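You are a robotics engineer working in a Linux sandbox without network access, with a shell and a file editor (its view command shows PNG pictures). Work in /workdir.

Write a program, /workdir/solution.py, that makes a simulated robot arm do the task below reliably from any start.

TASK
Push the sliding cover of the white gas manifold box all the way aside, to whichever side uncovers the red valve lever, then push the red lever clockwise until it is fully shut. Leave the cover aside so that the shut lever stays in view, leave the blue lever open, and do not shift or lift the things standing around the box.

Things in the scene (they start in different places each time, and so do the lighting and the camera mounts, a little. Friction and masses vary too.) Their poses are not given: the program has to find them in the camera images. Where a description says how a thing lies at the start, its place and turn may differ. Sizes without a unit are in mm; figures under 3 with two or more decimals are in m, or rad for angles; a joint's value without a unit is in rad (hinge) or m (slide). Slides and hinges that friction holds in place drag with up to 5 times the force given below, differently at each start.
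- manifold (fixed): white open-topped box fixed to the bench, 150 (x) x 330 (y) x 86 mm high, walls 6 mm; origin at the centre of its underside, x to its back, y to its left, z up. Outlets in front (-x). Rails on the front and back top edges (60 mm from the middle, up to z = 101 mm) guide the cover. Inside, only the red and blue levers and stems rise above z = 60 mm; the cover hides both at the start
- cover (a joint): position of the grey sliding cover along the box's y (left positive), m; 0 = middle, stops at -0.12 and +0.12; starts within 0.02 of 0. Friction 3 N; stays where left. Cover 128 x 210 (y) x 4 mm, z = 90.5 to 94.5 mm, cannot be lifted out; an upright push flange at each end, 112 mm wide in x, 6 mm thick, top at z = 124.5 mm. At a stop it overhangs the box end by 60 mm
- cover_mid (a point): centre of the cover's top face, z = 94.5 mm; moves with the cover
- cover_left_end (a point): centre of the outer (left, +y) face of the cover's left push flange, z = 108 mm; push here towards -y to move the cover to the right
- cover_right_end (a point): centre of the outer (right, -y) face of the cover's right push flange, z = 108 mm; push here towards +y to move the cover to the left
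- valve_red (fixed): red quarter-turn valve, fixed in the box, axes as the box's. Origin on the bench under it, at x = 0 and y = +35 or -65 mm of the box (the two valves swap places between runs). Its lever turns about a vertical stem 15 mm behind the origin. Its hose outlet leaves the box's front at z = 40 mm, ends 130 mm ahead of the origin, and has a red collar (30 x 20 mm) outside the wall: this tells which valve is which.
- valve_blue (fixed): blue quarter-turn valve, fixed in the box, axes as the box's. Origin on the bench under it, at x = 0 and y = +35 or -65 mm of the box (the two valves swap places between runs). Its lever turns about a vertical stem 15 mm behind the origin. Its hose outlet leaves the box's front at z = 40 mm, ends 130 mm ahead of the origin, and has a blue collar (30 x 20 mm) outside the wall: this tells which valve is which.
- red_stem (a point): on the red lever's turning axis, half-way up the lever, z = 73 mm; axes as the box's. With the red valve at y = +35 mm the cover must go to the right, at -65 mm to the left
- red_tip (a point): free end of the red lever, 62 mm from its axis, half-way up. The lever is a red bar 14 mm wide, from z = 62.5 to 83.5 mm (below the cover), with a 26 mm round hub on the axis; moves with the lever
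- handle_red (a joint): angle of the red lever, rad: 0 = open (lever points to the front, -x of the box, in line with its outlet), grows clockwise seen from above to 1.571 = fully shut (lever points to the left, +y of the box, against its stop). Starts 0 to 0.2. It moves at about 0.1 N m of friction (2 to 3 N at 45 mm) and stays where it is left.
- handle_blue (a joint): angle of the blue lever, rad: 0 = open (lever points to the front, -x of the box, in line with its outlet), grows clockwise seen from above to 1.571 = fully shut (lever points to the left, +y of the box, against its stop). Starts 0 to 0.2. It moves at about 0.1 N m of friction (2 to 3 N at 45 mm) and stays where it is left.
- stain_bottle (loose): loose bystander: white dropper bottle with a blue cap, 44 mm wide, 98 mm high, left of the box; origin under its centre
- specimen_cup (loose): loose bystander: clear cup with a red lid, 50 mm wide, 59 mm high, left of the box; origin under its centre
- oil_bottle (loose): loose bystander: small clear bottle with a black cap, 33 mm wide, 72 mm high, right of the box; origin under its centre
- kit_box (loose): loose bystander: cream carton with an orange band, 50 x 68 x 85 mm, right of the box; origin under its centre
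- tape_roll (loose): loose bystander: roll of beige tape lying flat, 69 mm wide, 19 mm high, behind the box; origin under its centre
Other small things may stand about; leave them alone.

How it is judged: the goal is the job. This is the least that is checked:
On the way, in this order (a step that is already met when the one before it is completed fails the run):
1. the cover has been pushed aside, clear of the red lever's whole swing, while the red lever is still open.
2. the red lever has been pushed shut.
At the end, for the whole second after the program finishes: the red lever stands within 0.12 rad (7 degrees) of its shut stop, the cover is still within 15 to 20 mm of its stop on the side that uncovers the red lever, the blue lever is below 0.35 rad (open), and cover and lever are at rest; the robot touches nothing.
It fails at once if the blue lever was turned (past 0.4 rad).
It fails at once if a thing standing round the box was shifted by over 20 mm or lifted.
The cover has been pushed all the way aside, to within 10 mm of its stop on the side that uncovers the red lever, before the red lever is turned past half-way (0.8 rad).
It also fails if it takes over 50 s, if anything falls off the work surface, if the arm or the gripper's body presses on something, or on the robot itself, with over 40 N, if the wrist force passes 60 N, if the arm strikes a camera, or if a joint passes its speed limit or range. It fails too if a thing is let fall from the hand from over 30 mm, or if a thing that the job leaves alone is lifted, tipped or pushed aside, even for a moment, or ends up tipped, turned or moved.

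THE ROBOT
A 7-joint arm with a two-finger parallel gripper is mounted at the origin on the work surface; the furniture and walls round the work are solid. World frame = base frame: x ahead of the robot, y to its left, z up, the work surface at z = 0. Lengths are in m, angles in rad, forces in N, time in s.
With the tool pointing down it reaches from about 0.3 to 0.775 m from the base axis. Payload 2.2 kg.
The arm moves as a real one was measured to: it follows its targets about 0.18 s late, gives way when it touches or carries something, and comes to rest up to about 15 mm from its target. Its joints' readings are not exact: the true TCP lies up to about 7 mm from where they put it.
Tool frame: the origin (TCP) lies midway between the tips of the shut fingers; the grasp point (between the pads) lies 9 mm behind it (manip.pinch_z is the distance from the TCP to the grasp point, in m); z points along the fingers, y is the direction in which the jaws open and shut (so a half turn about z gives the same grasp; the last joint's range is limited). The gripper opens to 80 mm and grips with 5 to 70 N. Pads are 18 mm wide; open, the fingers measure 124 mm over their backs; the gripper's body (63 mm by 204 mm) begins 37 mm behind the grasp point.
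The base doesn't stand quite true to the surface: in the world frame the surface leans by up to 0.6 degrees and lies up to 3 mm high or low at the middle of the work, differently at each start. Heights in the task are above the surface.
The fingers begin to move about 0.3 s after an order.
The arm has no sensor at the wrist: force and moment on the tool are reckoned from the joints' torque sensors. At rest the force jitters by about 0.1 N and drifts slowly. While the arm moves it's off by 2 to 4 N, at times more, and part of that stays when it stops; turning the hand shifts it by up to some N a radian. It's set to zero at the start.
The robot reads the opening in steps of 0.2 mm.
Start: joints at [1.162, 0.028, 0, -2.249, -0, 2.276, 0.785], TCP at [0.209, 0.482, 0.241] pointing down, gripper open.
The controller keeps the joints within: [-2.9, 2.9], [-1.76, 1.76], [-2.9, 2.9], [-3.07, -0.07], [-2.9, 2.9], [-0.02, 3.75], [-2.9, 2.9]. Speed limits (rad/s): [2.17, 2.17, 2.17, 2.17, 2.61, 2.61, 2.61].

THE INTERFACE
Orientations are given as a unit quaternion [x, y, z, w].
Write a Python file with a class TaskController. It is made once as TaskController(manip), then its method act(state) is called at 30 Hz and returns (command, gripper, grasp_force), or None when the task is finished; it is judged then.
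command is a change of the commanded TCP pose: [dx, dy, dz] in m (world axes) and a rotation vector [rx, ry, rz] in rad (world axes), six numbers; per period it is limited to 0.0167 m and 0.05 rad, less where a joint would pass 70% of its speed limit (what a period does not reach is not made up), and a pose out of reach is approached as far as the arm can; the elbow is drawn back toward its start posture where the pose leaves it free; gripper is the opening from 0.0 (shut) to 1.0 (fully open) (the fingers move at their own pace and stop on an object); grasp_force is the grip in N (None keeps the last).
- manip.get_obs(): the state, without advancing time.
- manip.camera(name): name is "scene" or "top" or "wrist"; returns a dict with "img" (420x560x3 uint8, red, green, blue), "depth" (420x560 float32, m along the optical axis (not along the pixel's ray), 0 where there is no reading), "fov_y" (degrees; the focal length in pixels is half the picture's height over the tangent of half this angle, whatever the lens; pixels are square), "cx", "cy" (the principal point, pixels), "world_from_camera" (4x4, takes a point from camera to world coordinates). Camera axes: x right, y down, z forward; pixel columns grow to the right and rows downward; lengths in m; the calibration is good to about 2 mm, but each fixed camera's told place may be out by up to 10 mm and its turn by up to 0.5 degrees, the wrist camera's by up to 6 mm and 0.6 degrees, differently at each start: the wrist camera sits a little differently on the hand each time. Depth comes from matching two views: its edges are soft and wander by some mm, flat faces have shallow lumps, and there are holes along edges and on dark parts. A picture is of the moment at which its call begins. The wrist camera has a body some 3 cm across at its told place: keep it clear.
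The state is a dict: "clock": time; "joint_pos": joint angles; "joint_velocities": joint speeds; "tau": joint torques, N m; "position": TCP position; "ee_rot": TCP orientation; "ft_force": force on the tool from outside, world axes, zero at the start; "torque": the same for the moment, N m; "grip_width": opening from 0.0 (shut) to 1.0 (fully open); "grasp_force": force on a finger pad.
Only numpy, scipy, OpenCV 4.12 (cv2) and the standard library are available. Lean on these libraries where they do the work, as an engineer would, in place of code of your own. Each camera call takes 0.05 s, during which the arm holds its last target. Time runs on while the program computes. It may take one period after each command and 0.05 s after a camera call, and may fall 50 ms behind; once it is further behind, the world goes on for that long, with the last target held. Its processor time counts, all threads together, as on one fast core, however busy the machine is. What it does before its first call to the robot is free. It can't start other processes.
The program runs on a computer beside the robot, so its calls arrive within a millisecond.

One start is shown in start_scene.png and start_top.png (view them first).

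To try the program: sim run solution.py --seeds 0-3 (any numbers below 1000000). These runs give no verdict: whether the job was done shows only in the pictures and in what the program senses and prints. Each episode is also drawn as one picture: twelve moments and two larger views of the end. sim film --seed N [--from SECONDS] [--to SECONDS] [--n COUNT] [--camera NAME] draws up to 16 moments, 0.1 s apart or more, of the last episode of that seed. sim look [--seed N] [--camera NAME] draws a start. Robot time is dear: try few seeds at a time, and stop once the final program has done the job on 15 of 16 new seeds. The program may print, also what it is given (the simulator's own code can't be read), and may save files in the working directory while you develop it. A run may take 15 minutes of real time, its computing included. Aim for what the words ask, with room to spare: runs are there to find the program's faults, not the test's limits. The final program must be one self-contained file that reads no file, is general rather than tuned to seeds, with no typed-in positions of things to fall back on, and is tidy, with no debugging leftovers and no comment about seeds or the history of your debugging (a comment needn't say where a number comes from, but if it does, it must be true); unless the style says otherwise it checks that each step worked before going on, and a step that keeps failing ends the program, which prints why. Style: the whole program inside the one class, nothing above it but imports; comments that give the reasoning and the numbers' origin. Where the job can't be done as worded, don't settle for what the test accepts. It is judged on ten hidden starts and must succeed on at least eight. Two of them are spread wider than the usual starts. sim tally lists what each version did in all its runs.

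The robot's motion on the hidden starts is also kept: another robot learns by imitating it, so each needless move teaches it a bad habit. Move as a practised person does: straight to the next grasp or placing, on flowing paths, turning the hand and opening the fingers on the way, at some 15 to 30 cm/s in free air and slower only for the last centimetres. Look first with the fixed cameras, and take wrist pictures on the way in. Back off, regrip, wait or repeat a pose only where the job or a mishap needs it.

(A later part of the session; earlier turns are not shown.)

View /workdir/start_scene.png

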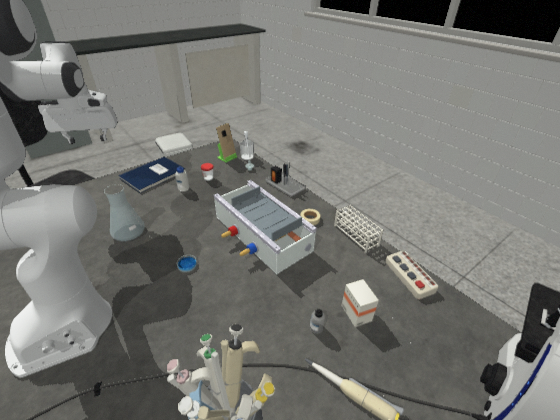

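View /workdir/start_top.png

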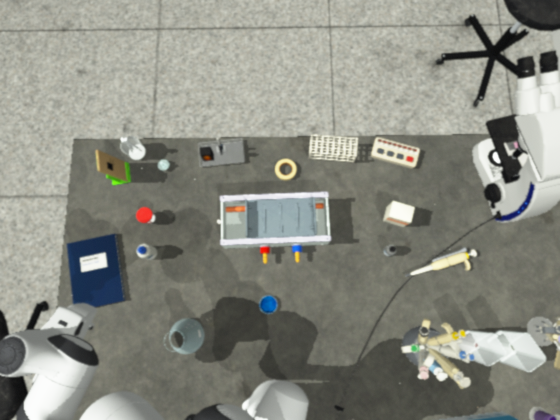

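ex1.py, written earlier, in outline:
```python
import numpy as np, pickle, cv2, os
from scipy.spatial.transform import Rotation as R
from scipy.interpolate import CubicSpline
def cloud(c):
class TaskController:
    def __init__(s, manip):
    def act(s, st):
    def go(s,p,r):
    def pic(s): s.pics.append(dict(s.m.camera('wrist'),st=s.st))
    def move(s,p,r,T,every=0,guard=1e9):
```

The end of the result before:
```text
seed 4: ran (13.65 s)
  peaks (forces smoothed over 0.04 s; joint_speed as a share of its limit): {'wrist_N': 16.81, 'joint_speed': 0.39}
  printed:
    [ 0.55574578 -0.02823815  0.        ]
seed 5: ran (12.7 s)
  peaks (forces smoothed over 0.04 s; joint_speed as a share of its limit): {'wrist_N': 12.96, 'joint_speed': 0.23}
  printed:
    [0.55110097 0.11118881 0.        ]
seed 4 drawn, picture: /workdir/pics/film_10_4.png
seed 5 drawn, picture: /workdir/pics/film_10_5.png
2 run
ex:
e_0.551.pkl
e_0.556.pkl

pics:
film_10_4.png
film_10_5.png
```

```bash
cd /workdir; cat > v2.py <<'E'
import pickle,numpy as np,cv2,sys
import matplotlib
E
python3 v2.py; cat > v2.py <<'E'
import pickle,numpy as np,cv2,sys
from scipy.spatial.transform import Rotation as R
np.set_printoptions(suppress=True,linewidth=200,precision=1)
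for j,f in enumerate(('0.551','0.556')):
    d=pickle.load(open(f'ex/e_{f}.pkl','rb'));o,B,sd=d['box']
    I=[cv2.putText(p['img'][...,::-1].copy(),f"{i} {p['st']['clock']:.1f}",(5,30),0,1,(0,255,0),2) for i,p in enumerate(d['pics'])]
    I=I[4:];I+=[I[0]*0]*(-len(I)%5)
    cv2.imwrite('ab'[j]+'.png',cv2.resize(np.vstack([np.hstack(I[i:i+5]) for i in range(0,len(I),5)]),None,fx=.7,fy=.7,interpolation=cv2.INTER_AREA))
    for l in d['log'][::6]:
        print(f"{l['clock']:.2f}",B.inv().apply(l['cmd']-o)*1e3,B.inv().apply(l['position']-l['cmd'])*1e3,B.inv().apply(l['ft_force']),np.degrees((R.from_quat(l['ee_rot'])*R.from_quat(l['cr']).inv()).as_rotvec()),round(l['grip_width'],2))
E
python3 v2.py
```

View /workdir/a.png

View /workdir/b.png

View /workdir/pics/film_10_5.png

```text
0.00 [-381.1  330.4  242. ] [-0.2  0.1  0. ] [0. 0. 0.] [ 0. -0. -0.] 1.0
0.30 [-370.   324.9  241.3] [-11.1   5.6   0.7] [-0.3 -0.5 -0.1] [ 0.4 -0.1 -0.6] 1.0
0.55 [-344.8  312.3  239.8] [-25.3  14.4   2.1] [-0.6  2.2 -1. ] [ 1.1 -0.3 -2.4] 0.87
0.80 [-308.8  294.3  237.6] [-31.   17.5   3. ] [ 0.5 -0.6 -1. ] [ 1.4 -0.3 -3.2] 0.56
1.00 [-265.1  272.5  234.9] [-44.5  22.7   4.3] [ 0.5 -0.6  2.6] [ 2.  -0.5 -4.1] 0.31
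1.25 [-217.1  248.5  232. ] [-45.9  18.5   3.3] [ 0.2 -0.2 -0.9] [ 2.2 -0.6 -4.3] 0.02
1.50 [-168.   223.9  229. ] [-44.1  15.9   3.8] [-1.1 -0.6 -0.9] [ 2.2 -0.8 -4. ] 0.01
1.70 [-121.1  200.5  226.2] [-51.9  19.4   4.2] [-1.9  0.7 -1.1] [ 2.6 -1.  -4.4] 0.01
1.95 [-79.6 179.8 223.6] [-43.   14.6   3.7] [-1.1 -1.2  0.5] [ 2.3 -1.  -4. ] 0.01
2.20 [-46.8 163.4 221.6] [-33.   10.1   3. ] [-0.4  1.5 -1.9] [ 2.  -1.  -3.3] 0.01
2.40 [-25.9 153.  220.4] [-27.9   8.1   2. ] [ 0.2 -1.1  0.4] [ 1.8 -0.9 -3. ] 0.01
2.65 [-20. 150. 220.] [-11.1   1.    0.5] [ 1.5 -1.8 -1.1] [ 1.2 -0.8 -2.2] 0.01
2.85 [-20. 150. 220.] [-4.9 -1.  -0.3] [-0.5  0.4 -0.2] [ 0.9 -0.7 -1.9] 0.01
3.05 [-20. 150. 220.] [-4.5 -0.1  0. ] [ 0.2 -0.3 -0.8] [ 0.8 -0.7 -1.7] 0.01
3.25 [-20.  150.  219.7] [-4.5  0.3  0.4] [-0.1 -0.4 -0.9] [ 0.8 -0.7 -1.5] 0.01
3.50 [-20.  150.  208.9] [-4.3  0.  10.7] [ 0.1 -0.7 -2.2] [ 0.8 -0.6 -1.5] 0.01
3.75 [-20.  150.  186.7] [-5.  -0.6 22.4] [-1.5 -2.   0.1] [ 0.4  0.  -1.4] 0.01
3.95 [-20.  150.  159.3] [-3.   0.3 31.8] [-1.9 -0.8  0.7] [ 0.2  0.2 -1.2] 0.01
4.20 [-20. 150. 133.] [ 0.1  1.5 25.3] [-0.3 -1.1 -0.7] [ 0.1  0.3 -0.8] 0.01
4.40 [-20.  150.  113.9] [ 0.9  1.5 21.5] [ 2.1 -0.8  2.5] [-0.   0.5 -0.5] 0.01
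4.65 [-20. 150. 108.] [1.3 1.4 6.7] [ 1.3  0.4 -0. ] [ 0.   0.5 -0.3] 0.01
4.85 [-20. 150. 108.] [1.3 1.3 1.8] [ 1.6 -0.6 -0.3] [-0.   0.6 -0.2] 0.01
5.05 [-20. 150. 108.] [1.4 1.4 1.7] [ 1.1 -0.   0.2] [ 0.   0.6 -0.1] 0.01
5.25 [-20.  149.9 108. ] [1.4 1.4 1.6] [1.3 0.1 1. ] [ 0.   0.6 -0. ] 0.01
5.50 [-20.  146.7 108. ] [1.5 4.4 1.4] [ 2.1 -0.7  0. ] [0.  0.6 0. ] 0.01
5.70 [-20.  139.3 108. ] [2.9 9.9 1.4] [ 2.9 -1.3 -0.6] [-0.   0.5 -0.1] 0.01
5.90 [-20.  128.2 108. ] [ 5.1 15.  -0.4] [1.1 1.2 0.1] [-0.1  0.5 -0.4] 0.01
6.15 [-20.  114.2 108. ] [ 6.8 17.7 -3.7] [0.5 0.  0.1] [-0.3  0.4 -0.9] 0.01
6.35 [-20.   97.9 108. ] [ 6.9 29.5 -3.8] [ 1.   8.4 -1.8] [ 0.2 -0.2 -1.1] 0.01
6.55 [-20.   80.1 108. ] [ 6.9 46.4 -3.7] [ 1.5 13.8 -1.7] [ 1. -1. -1.] 0.01
6.80 [-20.   61.3 108. ] [ 6.8 49.7 -3.9] [ 1.6 11.3 -2.4] [ 1.3 -1.1 -1.2] 0.01
7.00 [-20.   42.4 108. ] [ 6.8 53.  -4.1] [-0.4 13.6 -3.3] [ 1.3 -1.  -1.2] 0.01
7.20 [-20.   23.9 108. ] [ 6.7 53.3 -4.3] [-0.9 12.2 -2. ] [ 1.3 -0.9 -1.2] 0.01
7.45 [-20.    6.5 108. ] [ 6.6 47.1 -4.5] [-1.7 11.7 -2.5] [ 1.2 -0.8 -1.2] 0.01
7.65 [-20.   -9.1 108. ] [ 6.5 48.5 -4.7] [ 0.7 12.5 -3.2] [ 1.2 -0.8 -1.2] 0.01
7.85 [-20.  -22.2 108. ] [ 6.4 47.2 -4.8] [ 0.1 10.7 -4.3] [ 1.1 -0.7 -1.1] 0.01
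8.05 [-20.  -32.2 108. ] [ 6.4 43.3 -5. ] [ 0.8 12.4 -1.8] [ 1.1 -0.7 -1.1] 0.01
8.30 [-20.  -38.3 108. ] [ 6.3 37.9 -5.1] [ 0.9 12.5 -3.2] [ 1.1 -0.7 -1.1] 0.01
8.50 [-20. -40. 108.] [ 6.3 34.5 -5.1] [ 2.3 13.3 -2.4] [ 1.  -0.7 -1.1] 0.01
8.70 [-20. -40. 108.] [ 6.3 31.8 -5.2] [ 2.  12.5 -1.7] [ 1.  -0.7 -1.1] 0.01
8.90 [-20. -40. 108.] [ 6.3 31.2 -5.2] [ 1.1 12.  -1.9] [ 0.9 -0.7 -1. ] 0.01
9.10 [-20.  -39.9 108. ] [ 6.3 30.6 -5.2] [ 0.8 12.6 -1.8] [ 0.9 -0.7 -1. ] 0.01
9.35 [-21.  -34.1 108.4] [ 7.2 24.6 -5.6] [ 1.6 11.8 -0.5] [ 0.9 -0.7 -0.9] 0.01
9.60 [-23.  -22.2 109.2] [ 9.1 13.1 -6.3] [ 1.6  6.2 -0.4] [ 0.8 -0.7 -0.6] 0.01
9.80 [-25.4  -7.5 110.2] [11.4 -1.1 -7.2] [2.8 2.4 0.2] [ 0.7 -0.7 -0.4] 0.01
10.05 [-27.8   6.6 111.1] [ 9.6 -9.1 -6.1] [ 1.6 -0.5 -0.8] [ 0.6 -0.2  0.1] 0.01
10.25 [-29.5  16.8 111.8] [ 7.2 -9.6 -5.5] [ 0.4 -1.1 -1.4] [ 0.8 -0.1  0.3] 0.01
10.50 [-30.  20. 112.] [ 2.8 -1.9 -5.5] [ 0.6  2.3 -1.4] [ 0.8 -0.1  0.3] 0.01
10.70 [-30.  20. 112.] [ 1.9  0.1 -5.5] [ 1.  -0.6 -0.8] [ 0.9 -0.1  0.3] 0.01
10.90 [-30.  20. 112.] [ 1.8  0.1 -5.5] [ 0.6 -0.5 -0.2] [ 0.8 -0.1  0.3] 0.01
11.10 [-30.  20. 112.] [ 1.8  0.1 -5.5] [ 1.  -0.5 -0.3] [ 0.8 -0.1  0.3] 0.01
0.00 [-451.4  420.4  242. ] [-0.2  0.2  0. ] [0. 0. 0.] [-0.  0. -0.] 1.0
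0.30 [-444.1  410.8  241.6] [-7.3  9.8  0.4] [ 0.4 -0.2  0.4] [-0.2  0.1 -0.2] 1.0
0.55 [-427.1  388.3  240.8] [-16.3  28.3  -0.7] [-1.1  2.8 -0.7] [-0.9  0.3 -1.5] 0.87
0.80 [-402.   355.   239.5] [-19.   38.9  -2.5] [ 1.7  3.2 -0.8] [-1.7  0.7 -2.2] 0.56
1.00 [-370.2  313.   237.9] [-28.1  54.1  -0.9] [1.2 4.9 1. ] [-2.   1.  -2.7] 0.31
1.25 [-333.2  264.1  236. ] [-26.8  55.8  -0.3] [1.8 2.2 1.7] [-2.1  1.2 -3. ] 0.02
1.50 [-292.7  210.6  233.9] [-23.7  53.4  -0.3] [ 3.1  0.4 -0.3] [-2.3  1.2 -3. ] 0.01
1.70 [-250.2  154.3  231.7] [-33.   63.8   0.9] [ 0.7  3.3 -1.8] [-2.5  1.4 -3.3] 0.01
1.95 [-207.1   97.4  229.5] [-28.9  55.5   1.1] [0.4 2.1 0.3] [-2.2  1.5 -3.4] 0.01
2.20 [-165.    41.8  227.4] [-29.1  47.1  -0.1] [ 1.6  1.9 -0.8] [-1.6  1.4 -3.1] 0.01
2.40 [-125.5  -10.5  225.4] [-42.8  52.3   1.1] [ 1.6  2.3 -0.3] [-1.3  0.9 -2.8] 0.01
2.65 [-90.1 -57.3 223.6] [-38.9  41.8   4.5] [1.3 1.2 0.8] [-0.8 -0.2 -2.6] 0.01
2.90 [-60.4 -96.6 222.1] [-32.1  33.2   3.8] [ 1.9 -0.1 -0.4] [-0.3 -0.6 -2.5] 0.01
3.10 [ -37.8 -126.5  220.9] [-30.8  32.1   3.5] [0.4 1.  0.1] [-0.7 -0.5 -2.4] 0.01
3.35 [ -23.8 -144.9  220.2] [-19.6  16.    3. ] [3.1 2.2 0.1] [-0.9 -0.3 -2.1] 0.01
3.60 [ -20. -150.  220.] [-8.5  3.5  1.7] [ 3.5  1.4 -0.4] [-1.1 -0.1 -1.5] 0.01
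3.80 [ -20. -150.  220.] [-4.2 -0.2  0.1] [ 0.8  2.  -0. ] [-1.2  0.1 -1.2] 0.01
4.00 [ -20. -150.  220.] [-3.1  1.2 -0.4] [ 1.2  1.7 -0.5] [-1.   0.1 -1.1] 0.01
4.20 [ -20.  -150.   219.7] [-2.6  1.5 -0.7] [ 1.5  0.6 -0. ] [-0.8  0.1 -1.1] 0.01
4.45 [ -20.  -150.   208.9] [-2.4  1.7  9.4] [1.8 0.5 0. ] [-0.6  0.1 -1.1] 0.01
4.70 [ -20.  -150.   186.7] [-3.   1.5 23.4] [0.9 0.6 0.3] [-0.6  0.6 -0.9] 0.01
4.90 [ -20.  -150.   159.3] [-1.   1.1 33.9] [ 4.   2.2 -0.3] [-0.7  0.9 -0.8] 0.01
5.15 [ -20. -150.  133.] [ 1.   1.4 26.8] [ 2.   2.  -1.1] [-0.7  1.  -0.8] 0.01
5.35 [ -20.  -150.   113.9] [ 1.2  1.  22.6] [ 1.8  0.  -1.7] [-0.8  1.2 -0.7] 0.01
5.60 [ -20. -150.  108.] [1.1 0.6 7. ] [ 1.2  1.6 -2.1] [-0.8  1.3 -0.7] 0.01
5.80 [ -20. -150.  108.] [1.1 0.6 1.6] [ 1.3  1.6 -1. ] [-0.7  1.3 -0.7] 0.01
6.00 [ -20. -150.  108.] [1.7 1.  1. ] [ 1.4  1.  -0.8] [-0.4  1.  -0.8] 0.01
6.20 [ -20.  -149.9  108. ] [2.3 1.5 0.4] [ 2.7  0.7 -1.5] [-0.1  0.8 -1. ] 0.01
6.45 [ -20.  -146.7  108. ] [ 2.8 -1.  -0.1] [ 2.  -0.5  0.3] [ 0.2  0.6 -1.1] 0.01
6.65 [ -20.  -139.3  108. ] [ 3.6 -5.4 -0.4] [ 2.6 -2.1  0.2] [ 0.4  0.3 -0.8] 0.01
6.85 [ -20.  -128.2  108. ] [ 4.9 -9.5 -0.6] [ 3.3 -0.3 -0.7] [ 0.6  0.1 -0. ] 0.01
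7.10 [ -20.  -114.2  108. ] [  6.4 -11.3  -1.2] [ 2.3 -0.4  0.1] [ 0.6 -0.   0.5] 0.01
7.30 [-20.  -97.9 108. ] [  6.9 -15.   -2.1] [ 4.1  0.7 -0.4] [0.7 0.  0.6] 0.01
7.50 [-20.  -80.1 108. ] [  7.1 -26.1  -2.4] [ 0.1 -8.7 -1.6] [ 0.2 -0.   0.4] 0.01
7.75 [-20.  -61.3 108. ] [  7.1 -38.   -2.4] [ 1.2 -8.8 -0.3] [-0.3 -0.1  0. ] 0.01
7.95 [-20.  -42.4 108. ] [  7.1 -42.6  -2.5] [ 0.1 -8.6  1.4] [-0.2 -0.  -0. ] 0.01
8.15 [-20.  -23.9 108. ] [  7.1 -42.4  -2.5] [ 1.4 -9.3  0.5] [-0.1  0.  -0. ] 0.01
8.40 [-20.   -6.5 108. ] [  7.  -36.2  -2.3] [ 4.4 -8.8 -3.7] [-0.1 -0.1 -0. ] 0.01
8.60 [-20.    9.1 108. ] [  7.  -38.5  -2.2] [  4.7 -11.2  -4.6] [-0.3 -0.2 -0.1] 0.01
8.80 [-20.   22.2 108. ] [  6.9 -38.1  -2.2] [  5.5 -11.1  -3.8] [-0.4 -0.3 -0.2] 0.01
9.00 [-20.   32.2 108. ] [  6.8 -35.1  -2.2] [ 7.3 -9.5 -5.8] [-0.5 -0.5 -0.3] 0.01
9.25 [-20.   38.3 108. ] [  6.9 -35.4  -2.2] [  3.7 -12.2   0.3] [-0.8 -0.6 -0.4] 0.01
9.45 [-20.  40. 108.] [  6.8 -37.   -2.3] [  3.8 -15.1   2. ] [-0.9 -0.5 -0.5] 0.01
9.65 [-20.  40. 108.] [  6.8 -36.9  -2.3] [  4.5 -15.6   2.7] [-1.  -0.4 -0.6] 0.01
9.85 [-20.  40. 108.] [  6.8 -36.9  -2.3] [  4.6 -16.1   2.6] [-1.1 -0.4 -0.6] 0.01
10.05 [-20.   39.7 108. ] [  6.8 -36.6  -2.3] [  4.  -16.1   2.8] [-1.1 -0.4 -0.6] 0.01
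10.30 [-21.   27.2 108.4] [  7.8 -24.2  -2.7] [  3.9 -14.4   3.1] [-1.2 -0.4 -0.6] 0.01
10.55 [-23.    1.4 109.2] [10.   0.9 -3.3] [ 2.7 -3.4 -0.1] [-1.  -0.4 -0.7] 0.01
10.75 [-25.4 -30.4 110.2] [11.7 29.7 -4.8] [ 0.2  2.1 -1.1] [-0.8 -0.2 -1. ] 0.01
11.00 [-27.8 -61.  111.1] [12.3 27.6 -6.2] [ 1.5  0.4 -0.5] [-0.7  0.1 -1.3] 0.01
11.20 [-29.5 -83.2 111.8] [12.2 22.5 -5.7] [2.6 0.9 0.2] [-0.7  0.1 -1.4] 0.01
11.45 [-30. -90. 112.] [10.3  5.3 -4.7] [ 2.4  1.6 -0.5] [-0.7  0.1 -1.3] 0.01
11.65 [-30. -90. 112.] [ 9.7  0.6 -4.4] [ 2.8  1.9 -2. ] [-0.7  0.1 -1.3] 0.01
11.85 [-30. -90. 112.] [ 9.5  0.6 -4.5] [ 3.2  2.  -1.5] [-0.7  0.2 -1.3] 0.01
12.05 [-30. -90. 112.] [ 9.5  0.6 -4.5] [ 3.5  2.1 -1.6] [-0.6  0.2 -1.3] 0.01
Traceback (most recent call last):
  File "/workdir/v2.py", line 2, in <module>
    import matplotlib
ModuleNotFoundError: No module named 'matplotlib'
```

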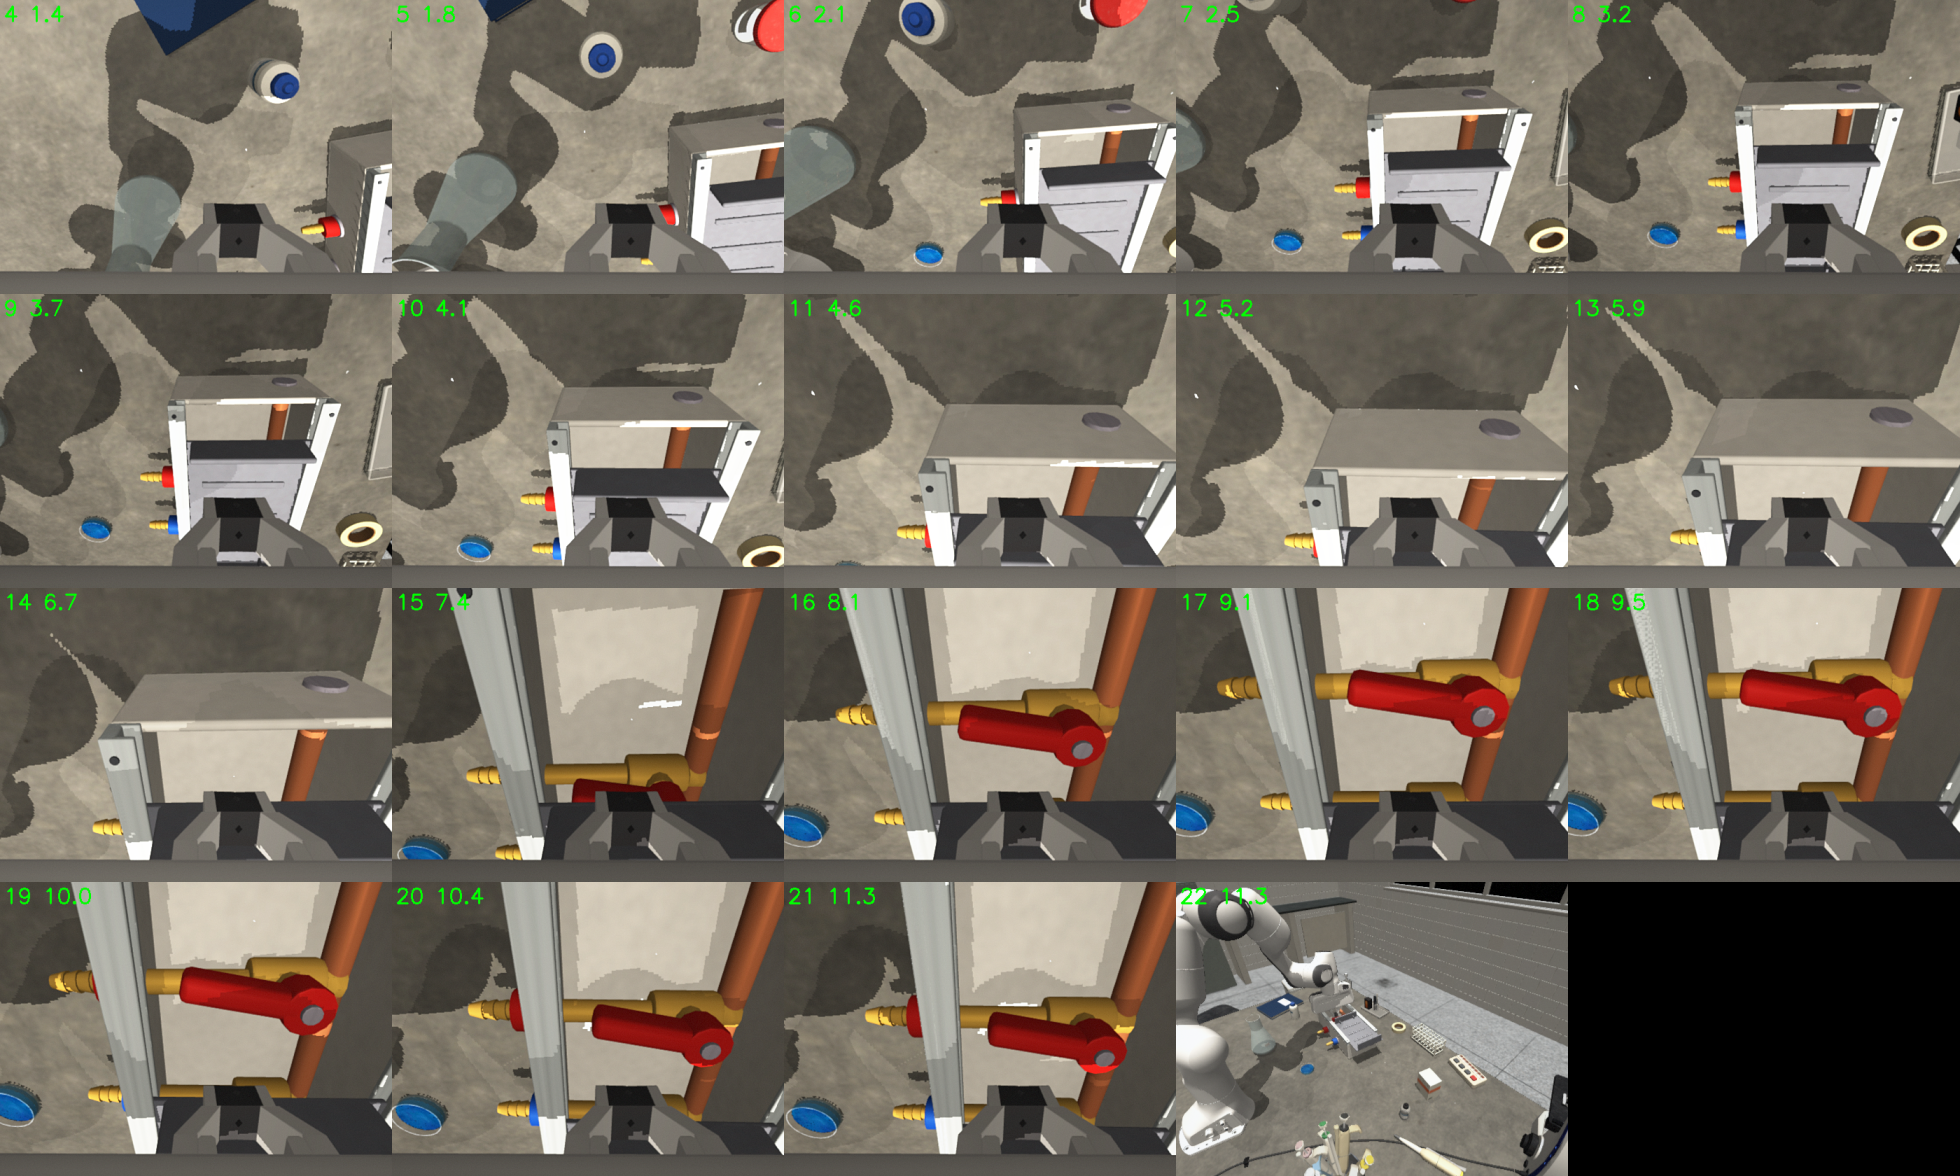

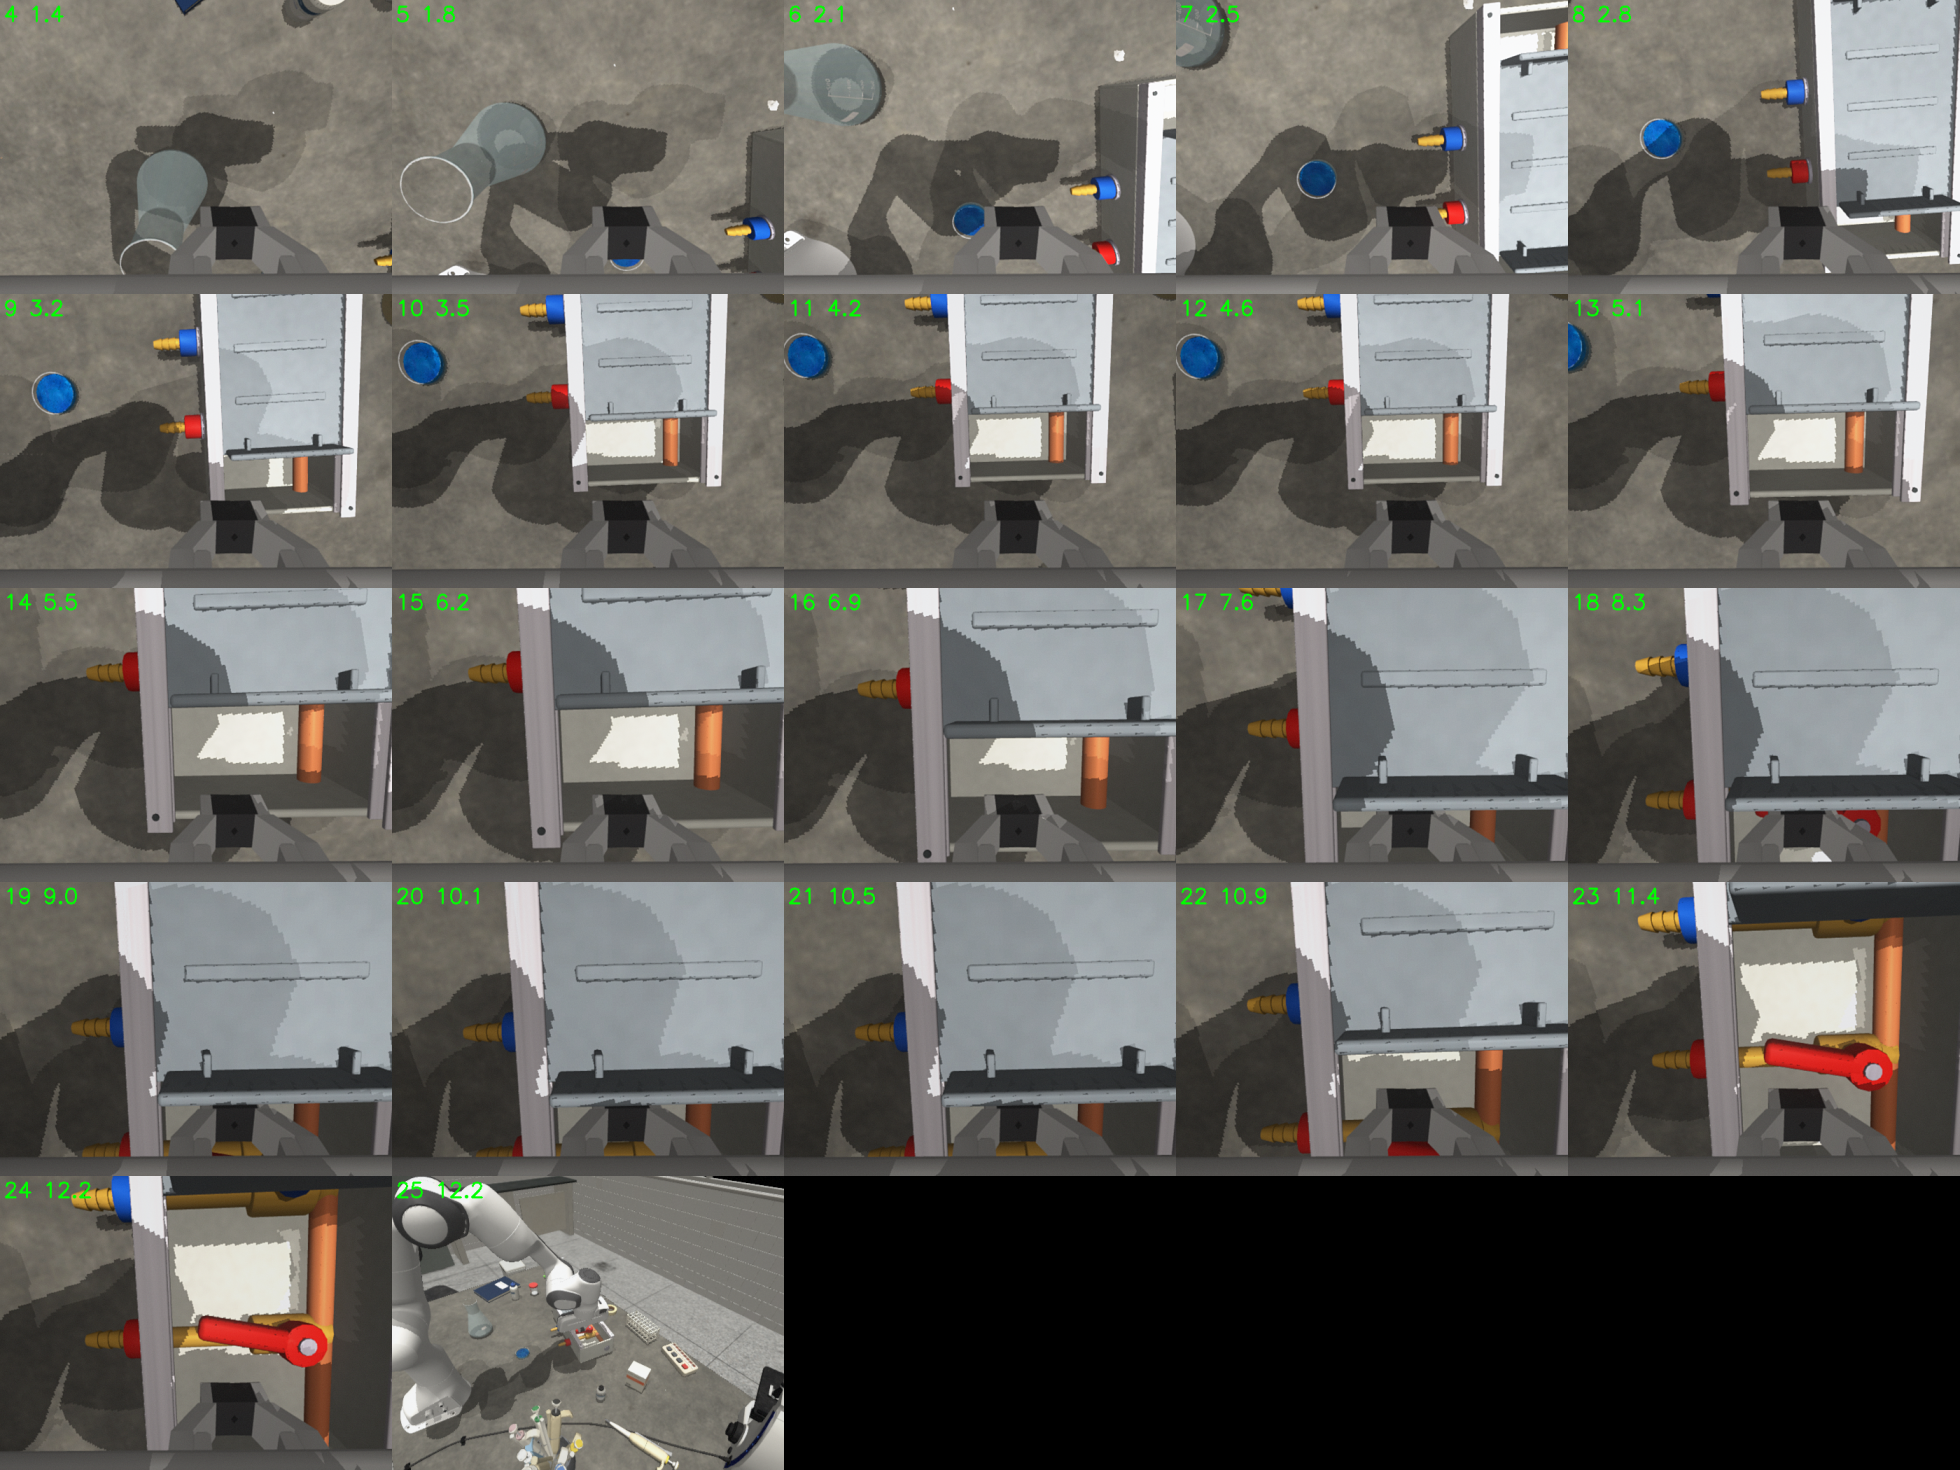

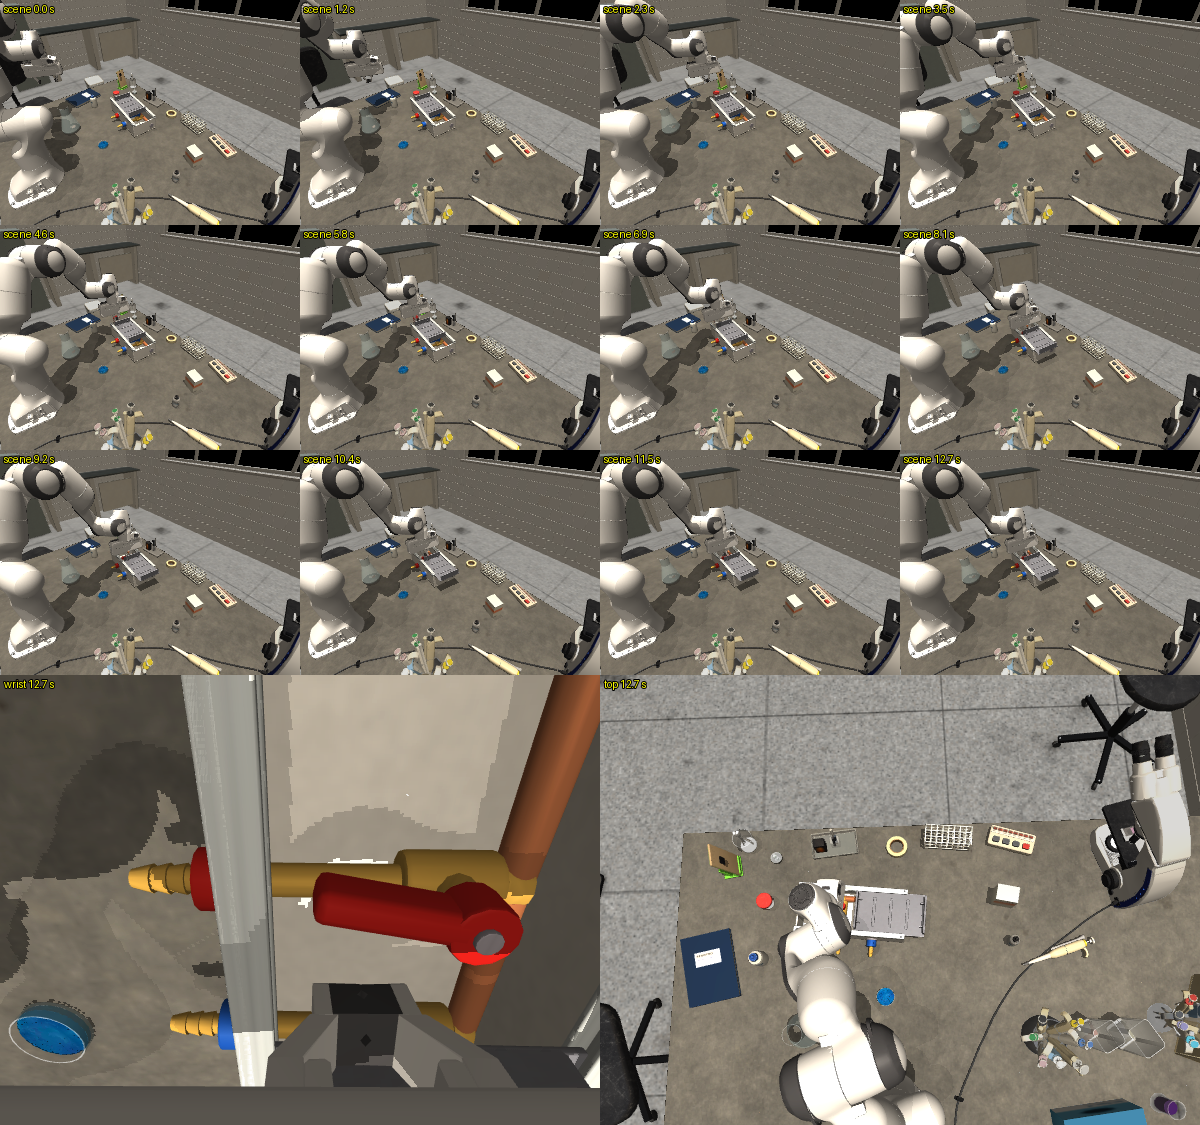

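```bash
cd /workdir; cat > v3.py <<'E'
import pickle,numpy as np,cv2,sys
from scipy.spatial.transform import Rotation as R
from ex1 import cloud
np.set_printoptions(suppress=True,linewidth=200,precision=1)
def plot(P,C,a,b,ra,rb,s,grid=.01):
    W=int((ra[1]-ra[0])*s);H=int((rb[1]-rb[0])*s);I=np.full((H,W,3),(255,235,235),'u1')
    for g in np.arange(np.ceil(ra[0]/grid)*grid,ra[1],grid): I[:,min(W-1,int((g-ra[0])*s))]=(0,160,0) if abs(g)<1e-6 else 200
    for g in np.arange(np.ceil(rb[0]/grid)*grid,rb[1],grid): I[min(H-1,int((rb[1]-g)*s))]=(0,160,0) if abs(g)<1e-6 else 200
    u=((P[:,a]-ra[0])*s).astype(int);v=((rb[1]-P[:,b])*s).astype(int);m=(u>=0)&(u<W-1)&(v>=0)&(v<H-1)
    for du in(0,1):
      for dv in (0,1): I[v[m]+dv,u[m]+du]=C[m]
    return I
if __name__=='__main__':
  rows=[];rows2=[]
  for f,i,j in(('0.551',7,17),('0.556',9,23)):
    d=pickle.load(open(f'ex/e_{f}.pkl','rb'));o,B,sd=d['box']
    c=d['pics'][i];st=c['st'];ok=c['depth']>0;P=cloud(c)[ok];C=c['img'][ok][:,::-1]
    T=R.from_quat(st['ee_rot']).inv().apply(P-st['position']);m=T[:,2]<.02
    print(R.from_quat(st['ee_rot']).inv().apply(c['world_from_camera'][:3,3]-st['position'])*1e3)
    h=cv2.applyColorMap(np.clip((c['depth']-.06)/.08*255,0,255).astype('u1'),cv2.COLORMAP_TURBO)
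    n=m&(abs(T[:,1])<.012)
    rows.append(np.hstack([cv2.resize(c['img'][270:420,230:430,::-1],(640,480)),cv2.resize(h[270:420,230:430],(640,480)),plot(T[m],C[m],1,2,(-.03,.0301),(-.06,.02001),6000)[:480],plot(T[n],C[n],0,2,(-.015,.0351),(-.06,.02001),6000)[:480]]))
    r=[]
    for k in(i,j):
        c=d['pics'][k];ok=c['depth']>0;Q=B.inv().apply(cloud(c)[ok]-o);C=c['img'][ok][:,::-1]
        H=cv2.applyColorMap(np.clip((Q[:,2]-.05)/.08*255,0,255).astype('u1')[:,None],cv2.COLORMAP_TURBO)[:,0]
        s=np.argsort(Q[:,2]);s=s[Q[s,2]<.14];n=(abs(Q[:,0])<.04)
        r.append(np.vstack([plot(Q[s],H[s],1,0,(-.2,.2),(-.1,.1),2400),plot(Q[n],C[n],1,2,(-.2,.2),(.03,.14),2400)]))
    rows2.append(np.hstack(r))
  cv2.imwrite('a.png',np.vstack(rows));cv2.imwrite('b.png',np.vstack(rows2))
E
python3 v3.py
```

View /workdir/a.png

View /workdir/b.png

```text
[ 72.2 -16.7 -92.5]
[ 72.2 -16.7 -92.5]
```

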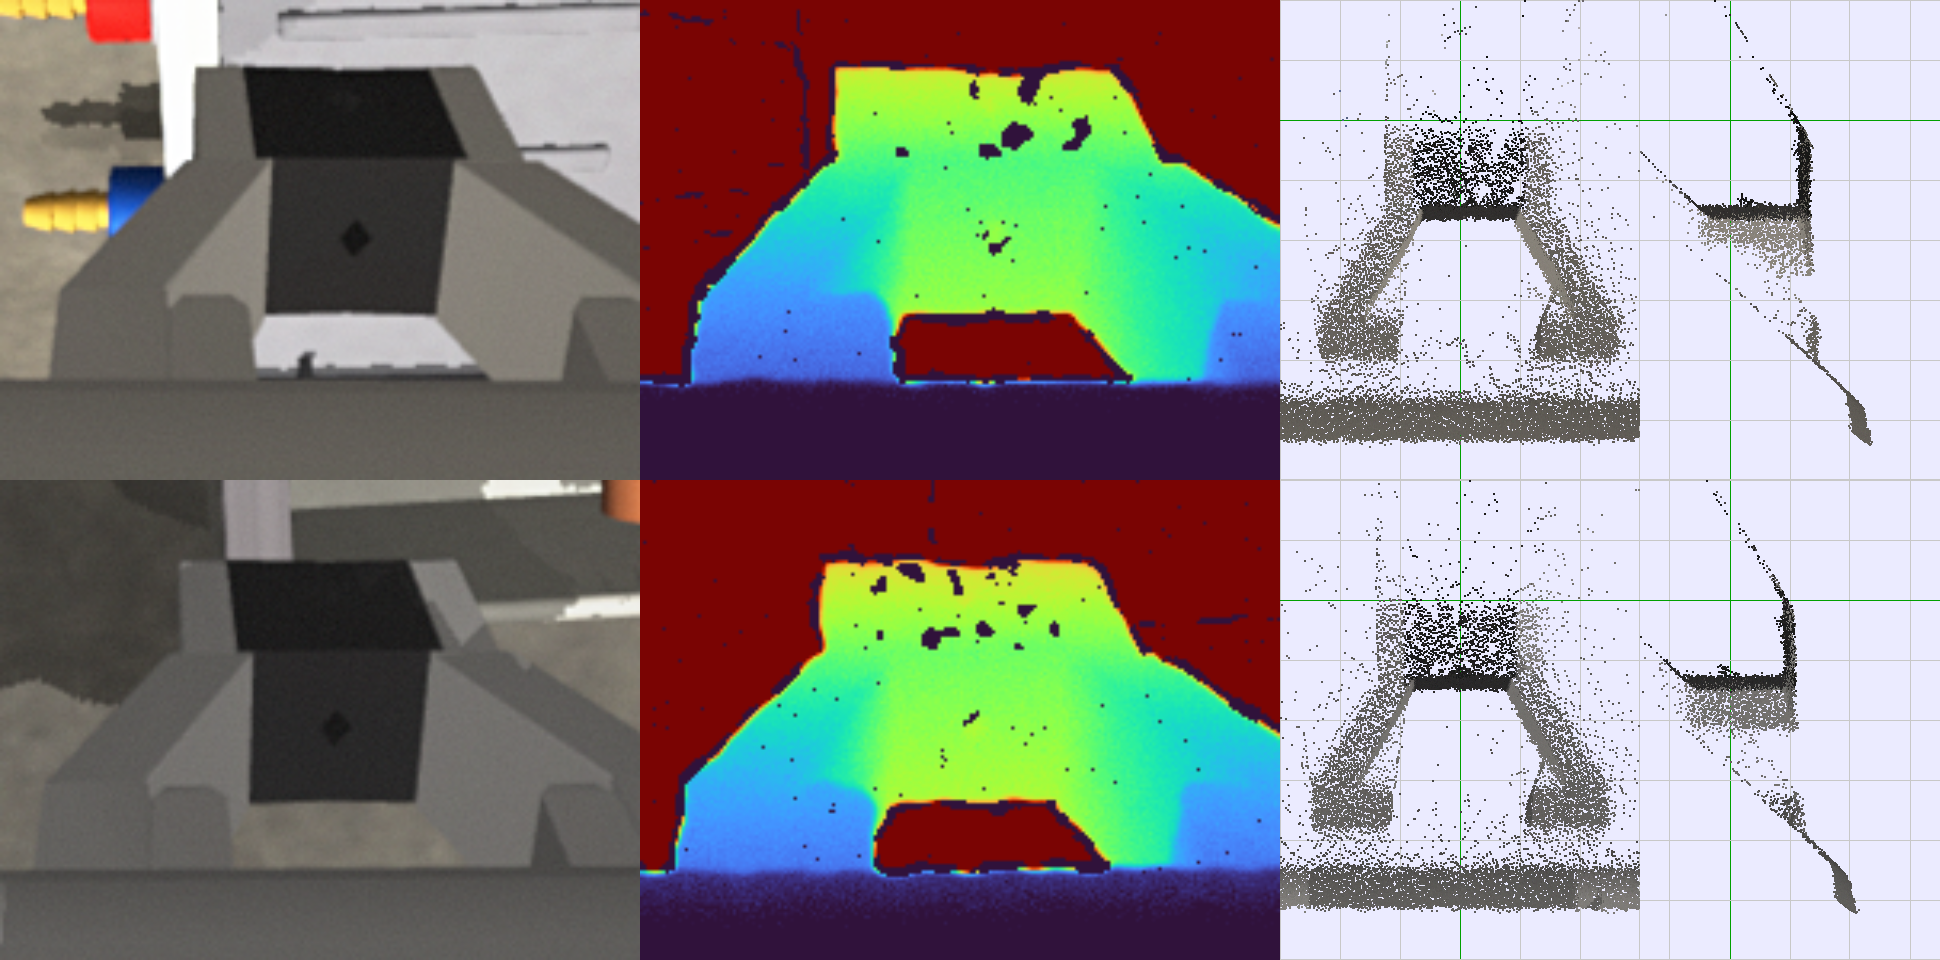

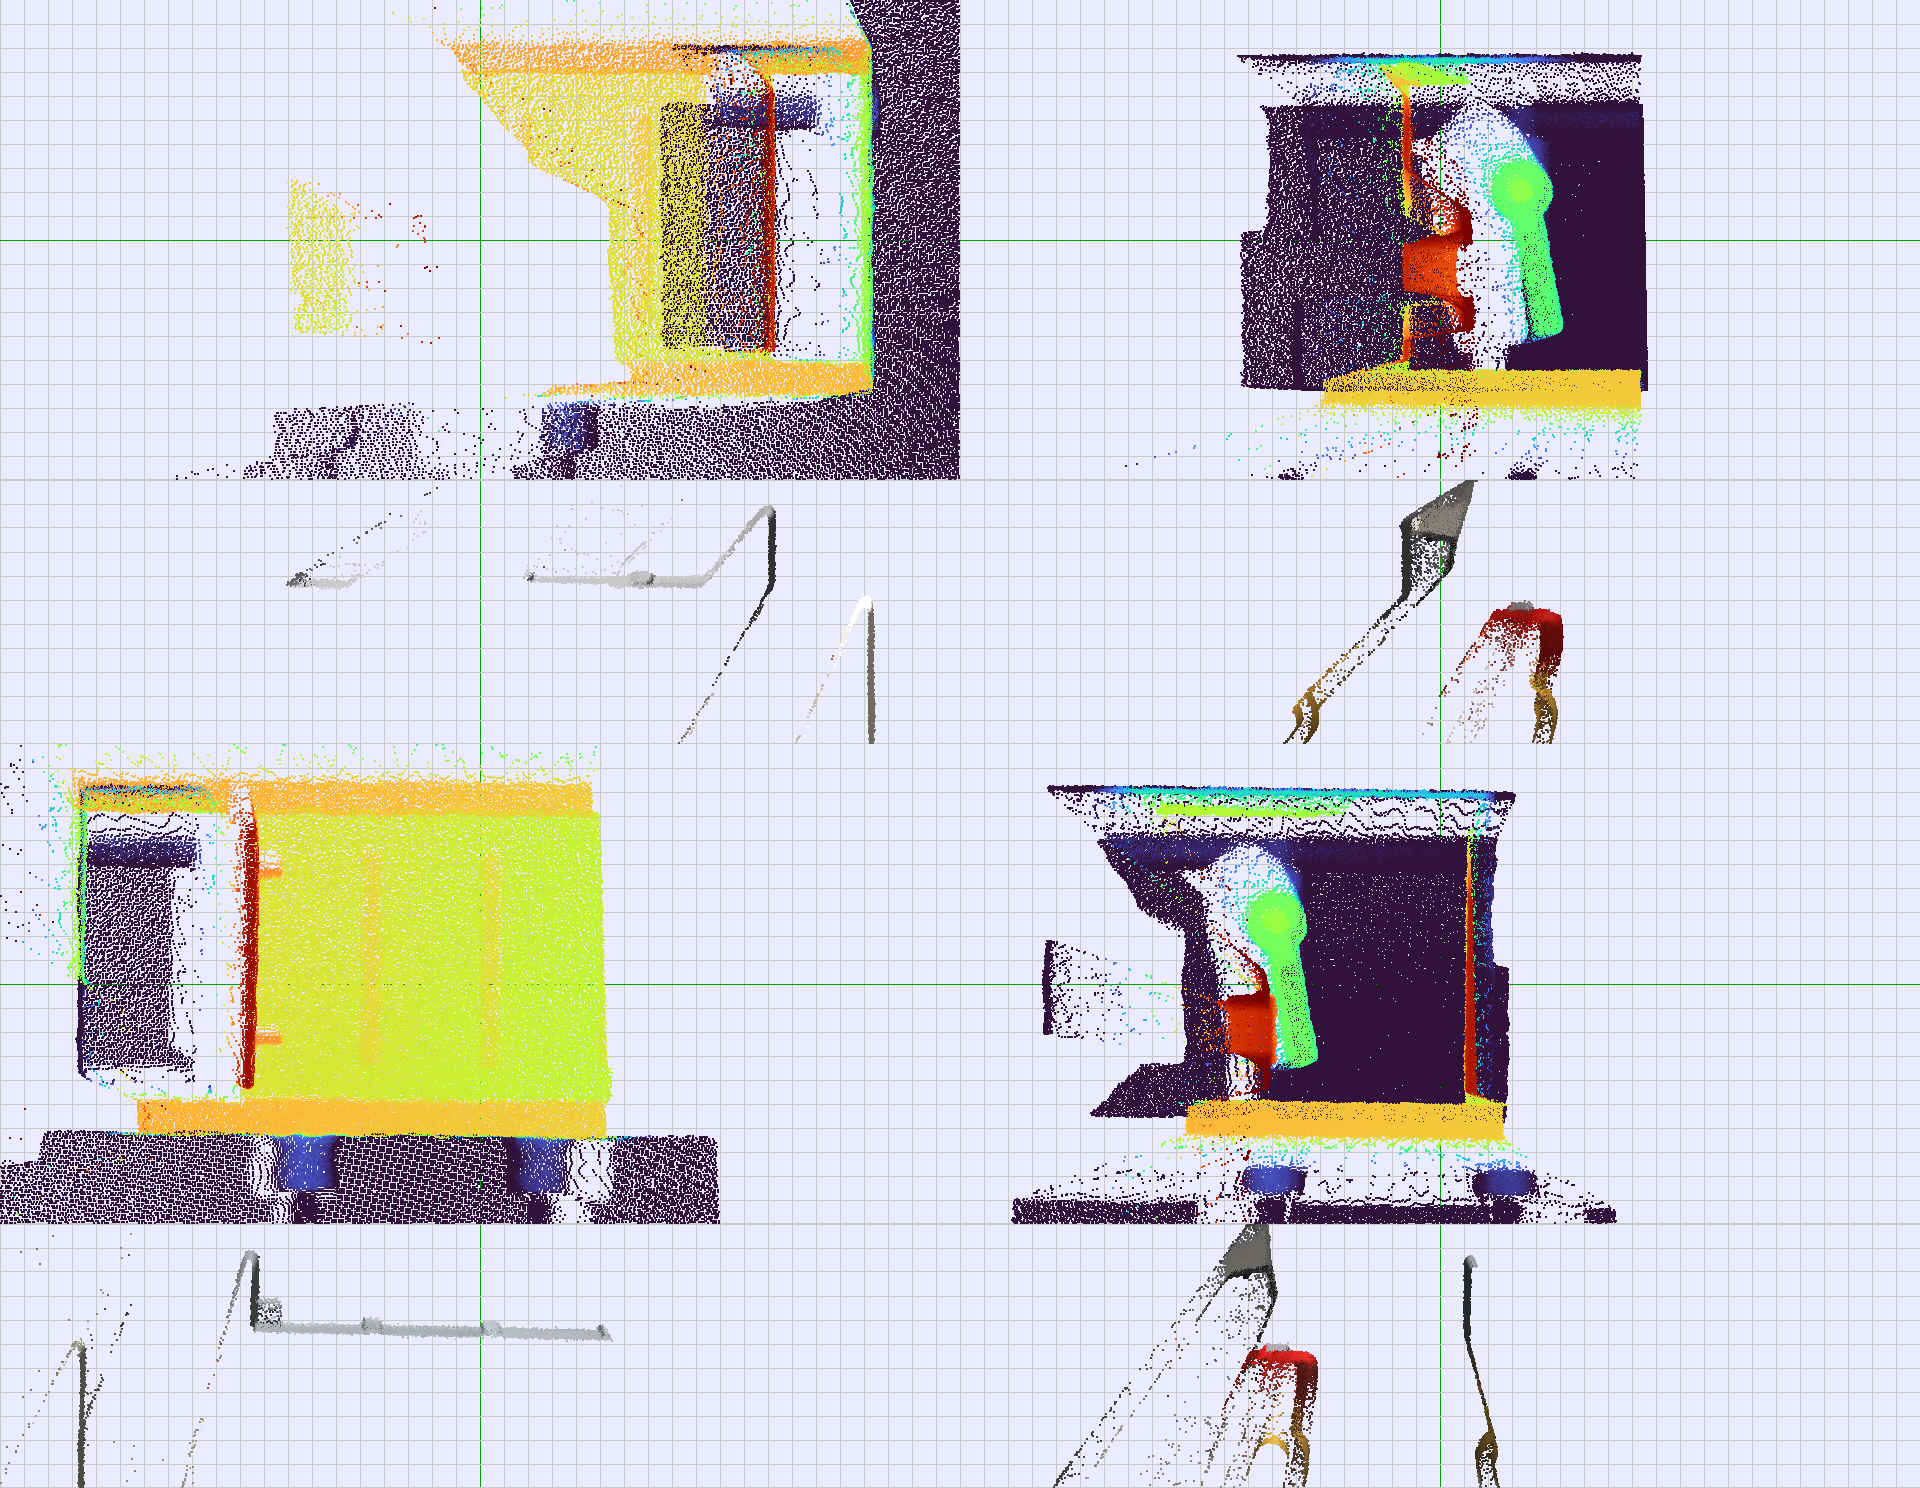

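```bash
cd /workdir; cat > v4.py <<'E'
import pickle,numpy as np,cv2
from ex1 import cloud
from scipy.optimize import least_squares
for k in range(8):
    d=pickle.load(open(f'data/s{k}.pkl','rb'))
    for n in('top','scene'):
        P=cloud(d[n])[d[n]['depth']>0];m=(P[:,0]>.17)&(P[:,0]<.45)&(P[:,1]>.1)&(P[:,1]<.36)&(P[:,2]<.235)
        Q=P[m];Q=Q[np.argsort(-Q[:,2])];print(n,Q[15].round(3),end=' ')
    print()
for f,T in(('0.551',6.1),('0.556',7.3)):
    L=[l for l in pickle.load(open(f'ex/e_{f}.pkl','rb'))['log'] if l['clock']<T]
    t=np.array([l['clock'] for l in L]);c=np.array([l['cmd'] for l in L]);p=np.array([l['position'] for l in L])
    print(np.diff(t)[:14].round(3))
    tt=np.arange(0,t[-1],.004)
    for a in range(3):
        def sim(x):
            w,lag,dl,fr=x;u=np.interp(tt-dl,t,c[:,a]);y=p[0,a];v=0;o=[]
            for ui in u:
                v+=.004*w*w*(ui-y-lag*v-fr*np.tanh(v/.02));y+=.004*v;o.append(y)
            return np.interp(t,tt,o)-p[:,a]
        r=least_squares(sim,[10,.15,.03,.003],bounds=([2,0,0,0],[30,.4,.2,.02]));print(a,r.x.round(4),np.std(r.fun).round(4))
E
python3 v4.py
```

```text
top [0.206 0.239 0.138] scene [0.213 0.239 0.176] 
top [0.211 0.246 0.132] scene [0.201 0.259 0.162] 
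top [0.204 0.25  0.133] scene [0.19  0.25  0.163] 
top [0.216 0.234 0.132] scene [0.185 0.264 0.144] 
top [0.214 0.264 0.122] scene [0.192 0.243 0.169] 
top [0.209 0.244 0.129] scene [0.191 0.244 0.158] 
top [0.189 0.243 0.136] scene [0.215 0.249 0.171] 
top [0.219 0.248 0.131] scene [0.186 0.251 0.16 ] 
[0.133 0.033 0.033 0.033 0.033 0.033 0.033 0.033 0.083 0.033 0.033 0.033
 0.033 0.033]
0 [1.39342e+01 1.82600e-01 3.00000e-02 5.90000e-03] 0.002
1 [6.4832e+00 1.0680e-01 5.4000e-02 4.5000e-03] 0.0006
2 [9.6219e+00 1.3040e-01 9.3400e-02 2.9000e-03] 0.0008
[0.133 0.033 0.033 0.033 0.033 0.033 0.033 0.033 0.083 0.033 0.033 0.033
 0.033 0.033]
0 [3.000e+01 1.366e-01 0.000e+00 6.000e-03] 0.0045
1 [5.1945e+00 2.0700e-01 4.7000e-03 5.7000e-03] 0.002
2 [9.6309e+00 1.5020e-01 1.0930e-01 5.0000e-04] 0.0016
```

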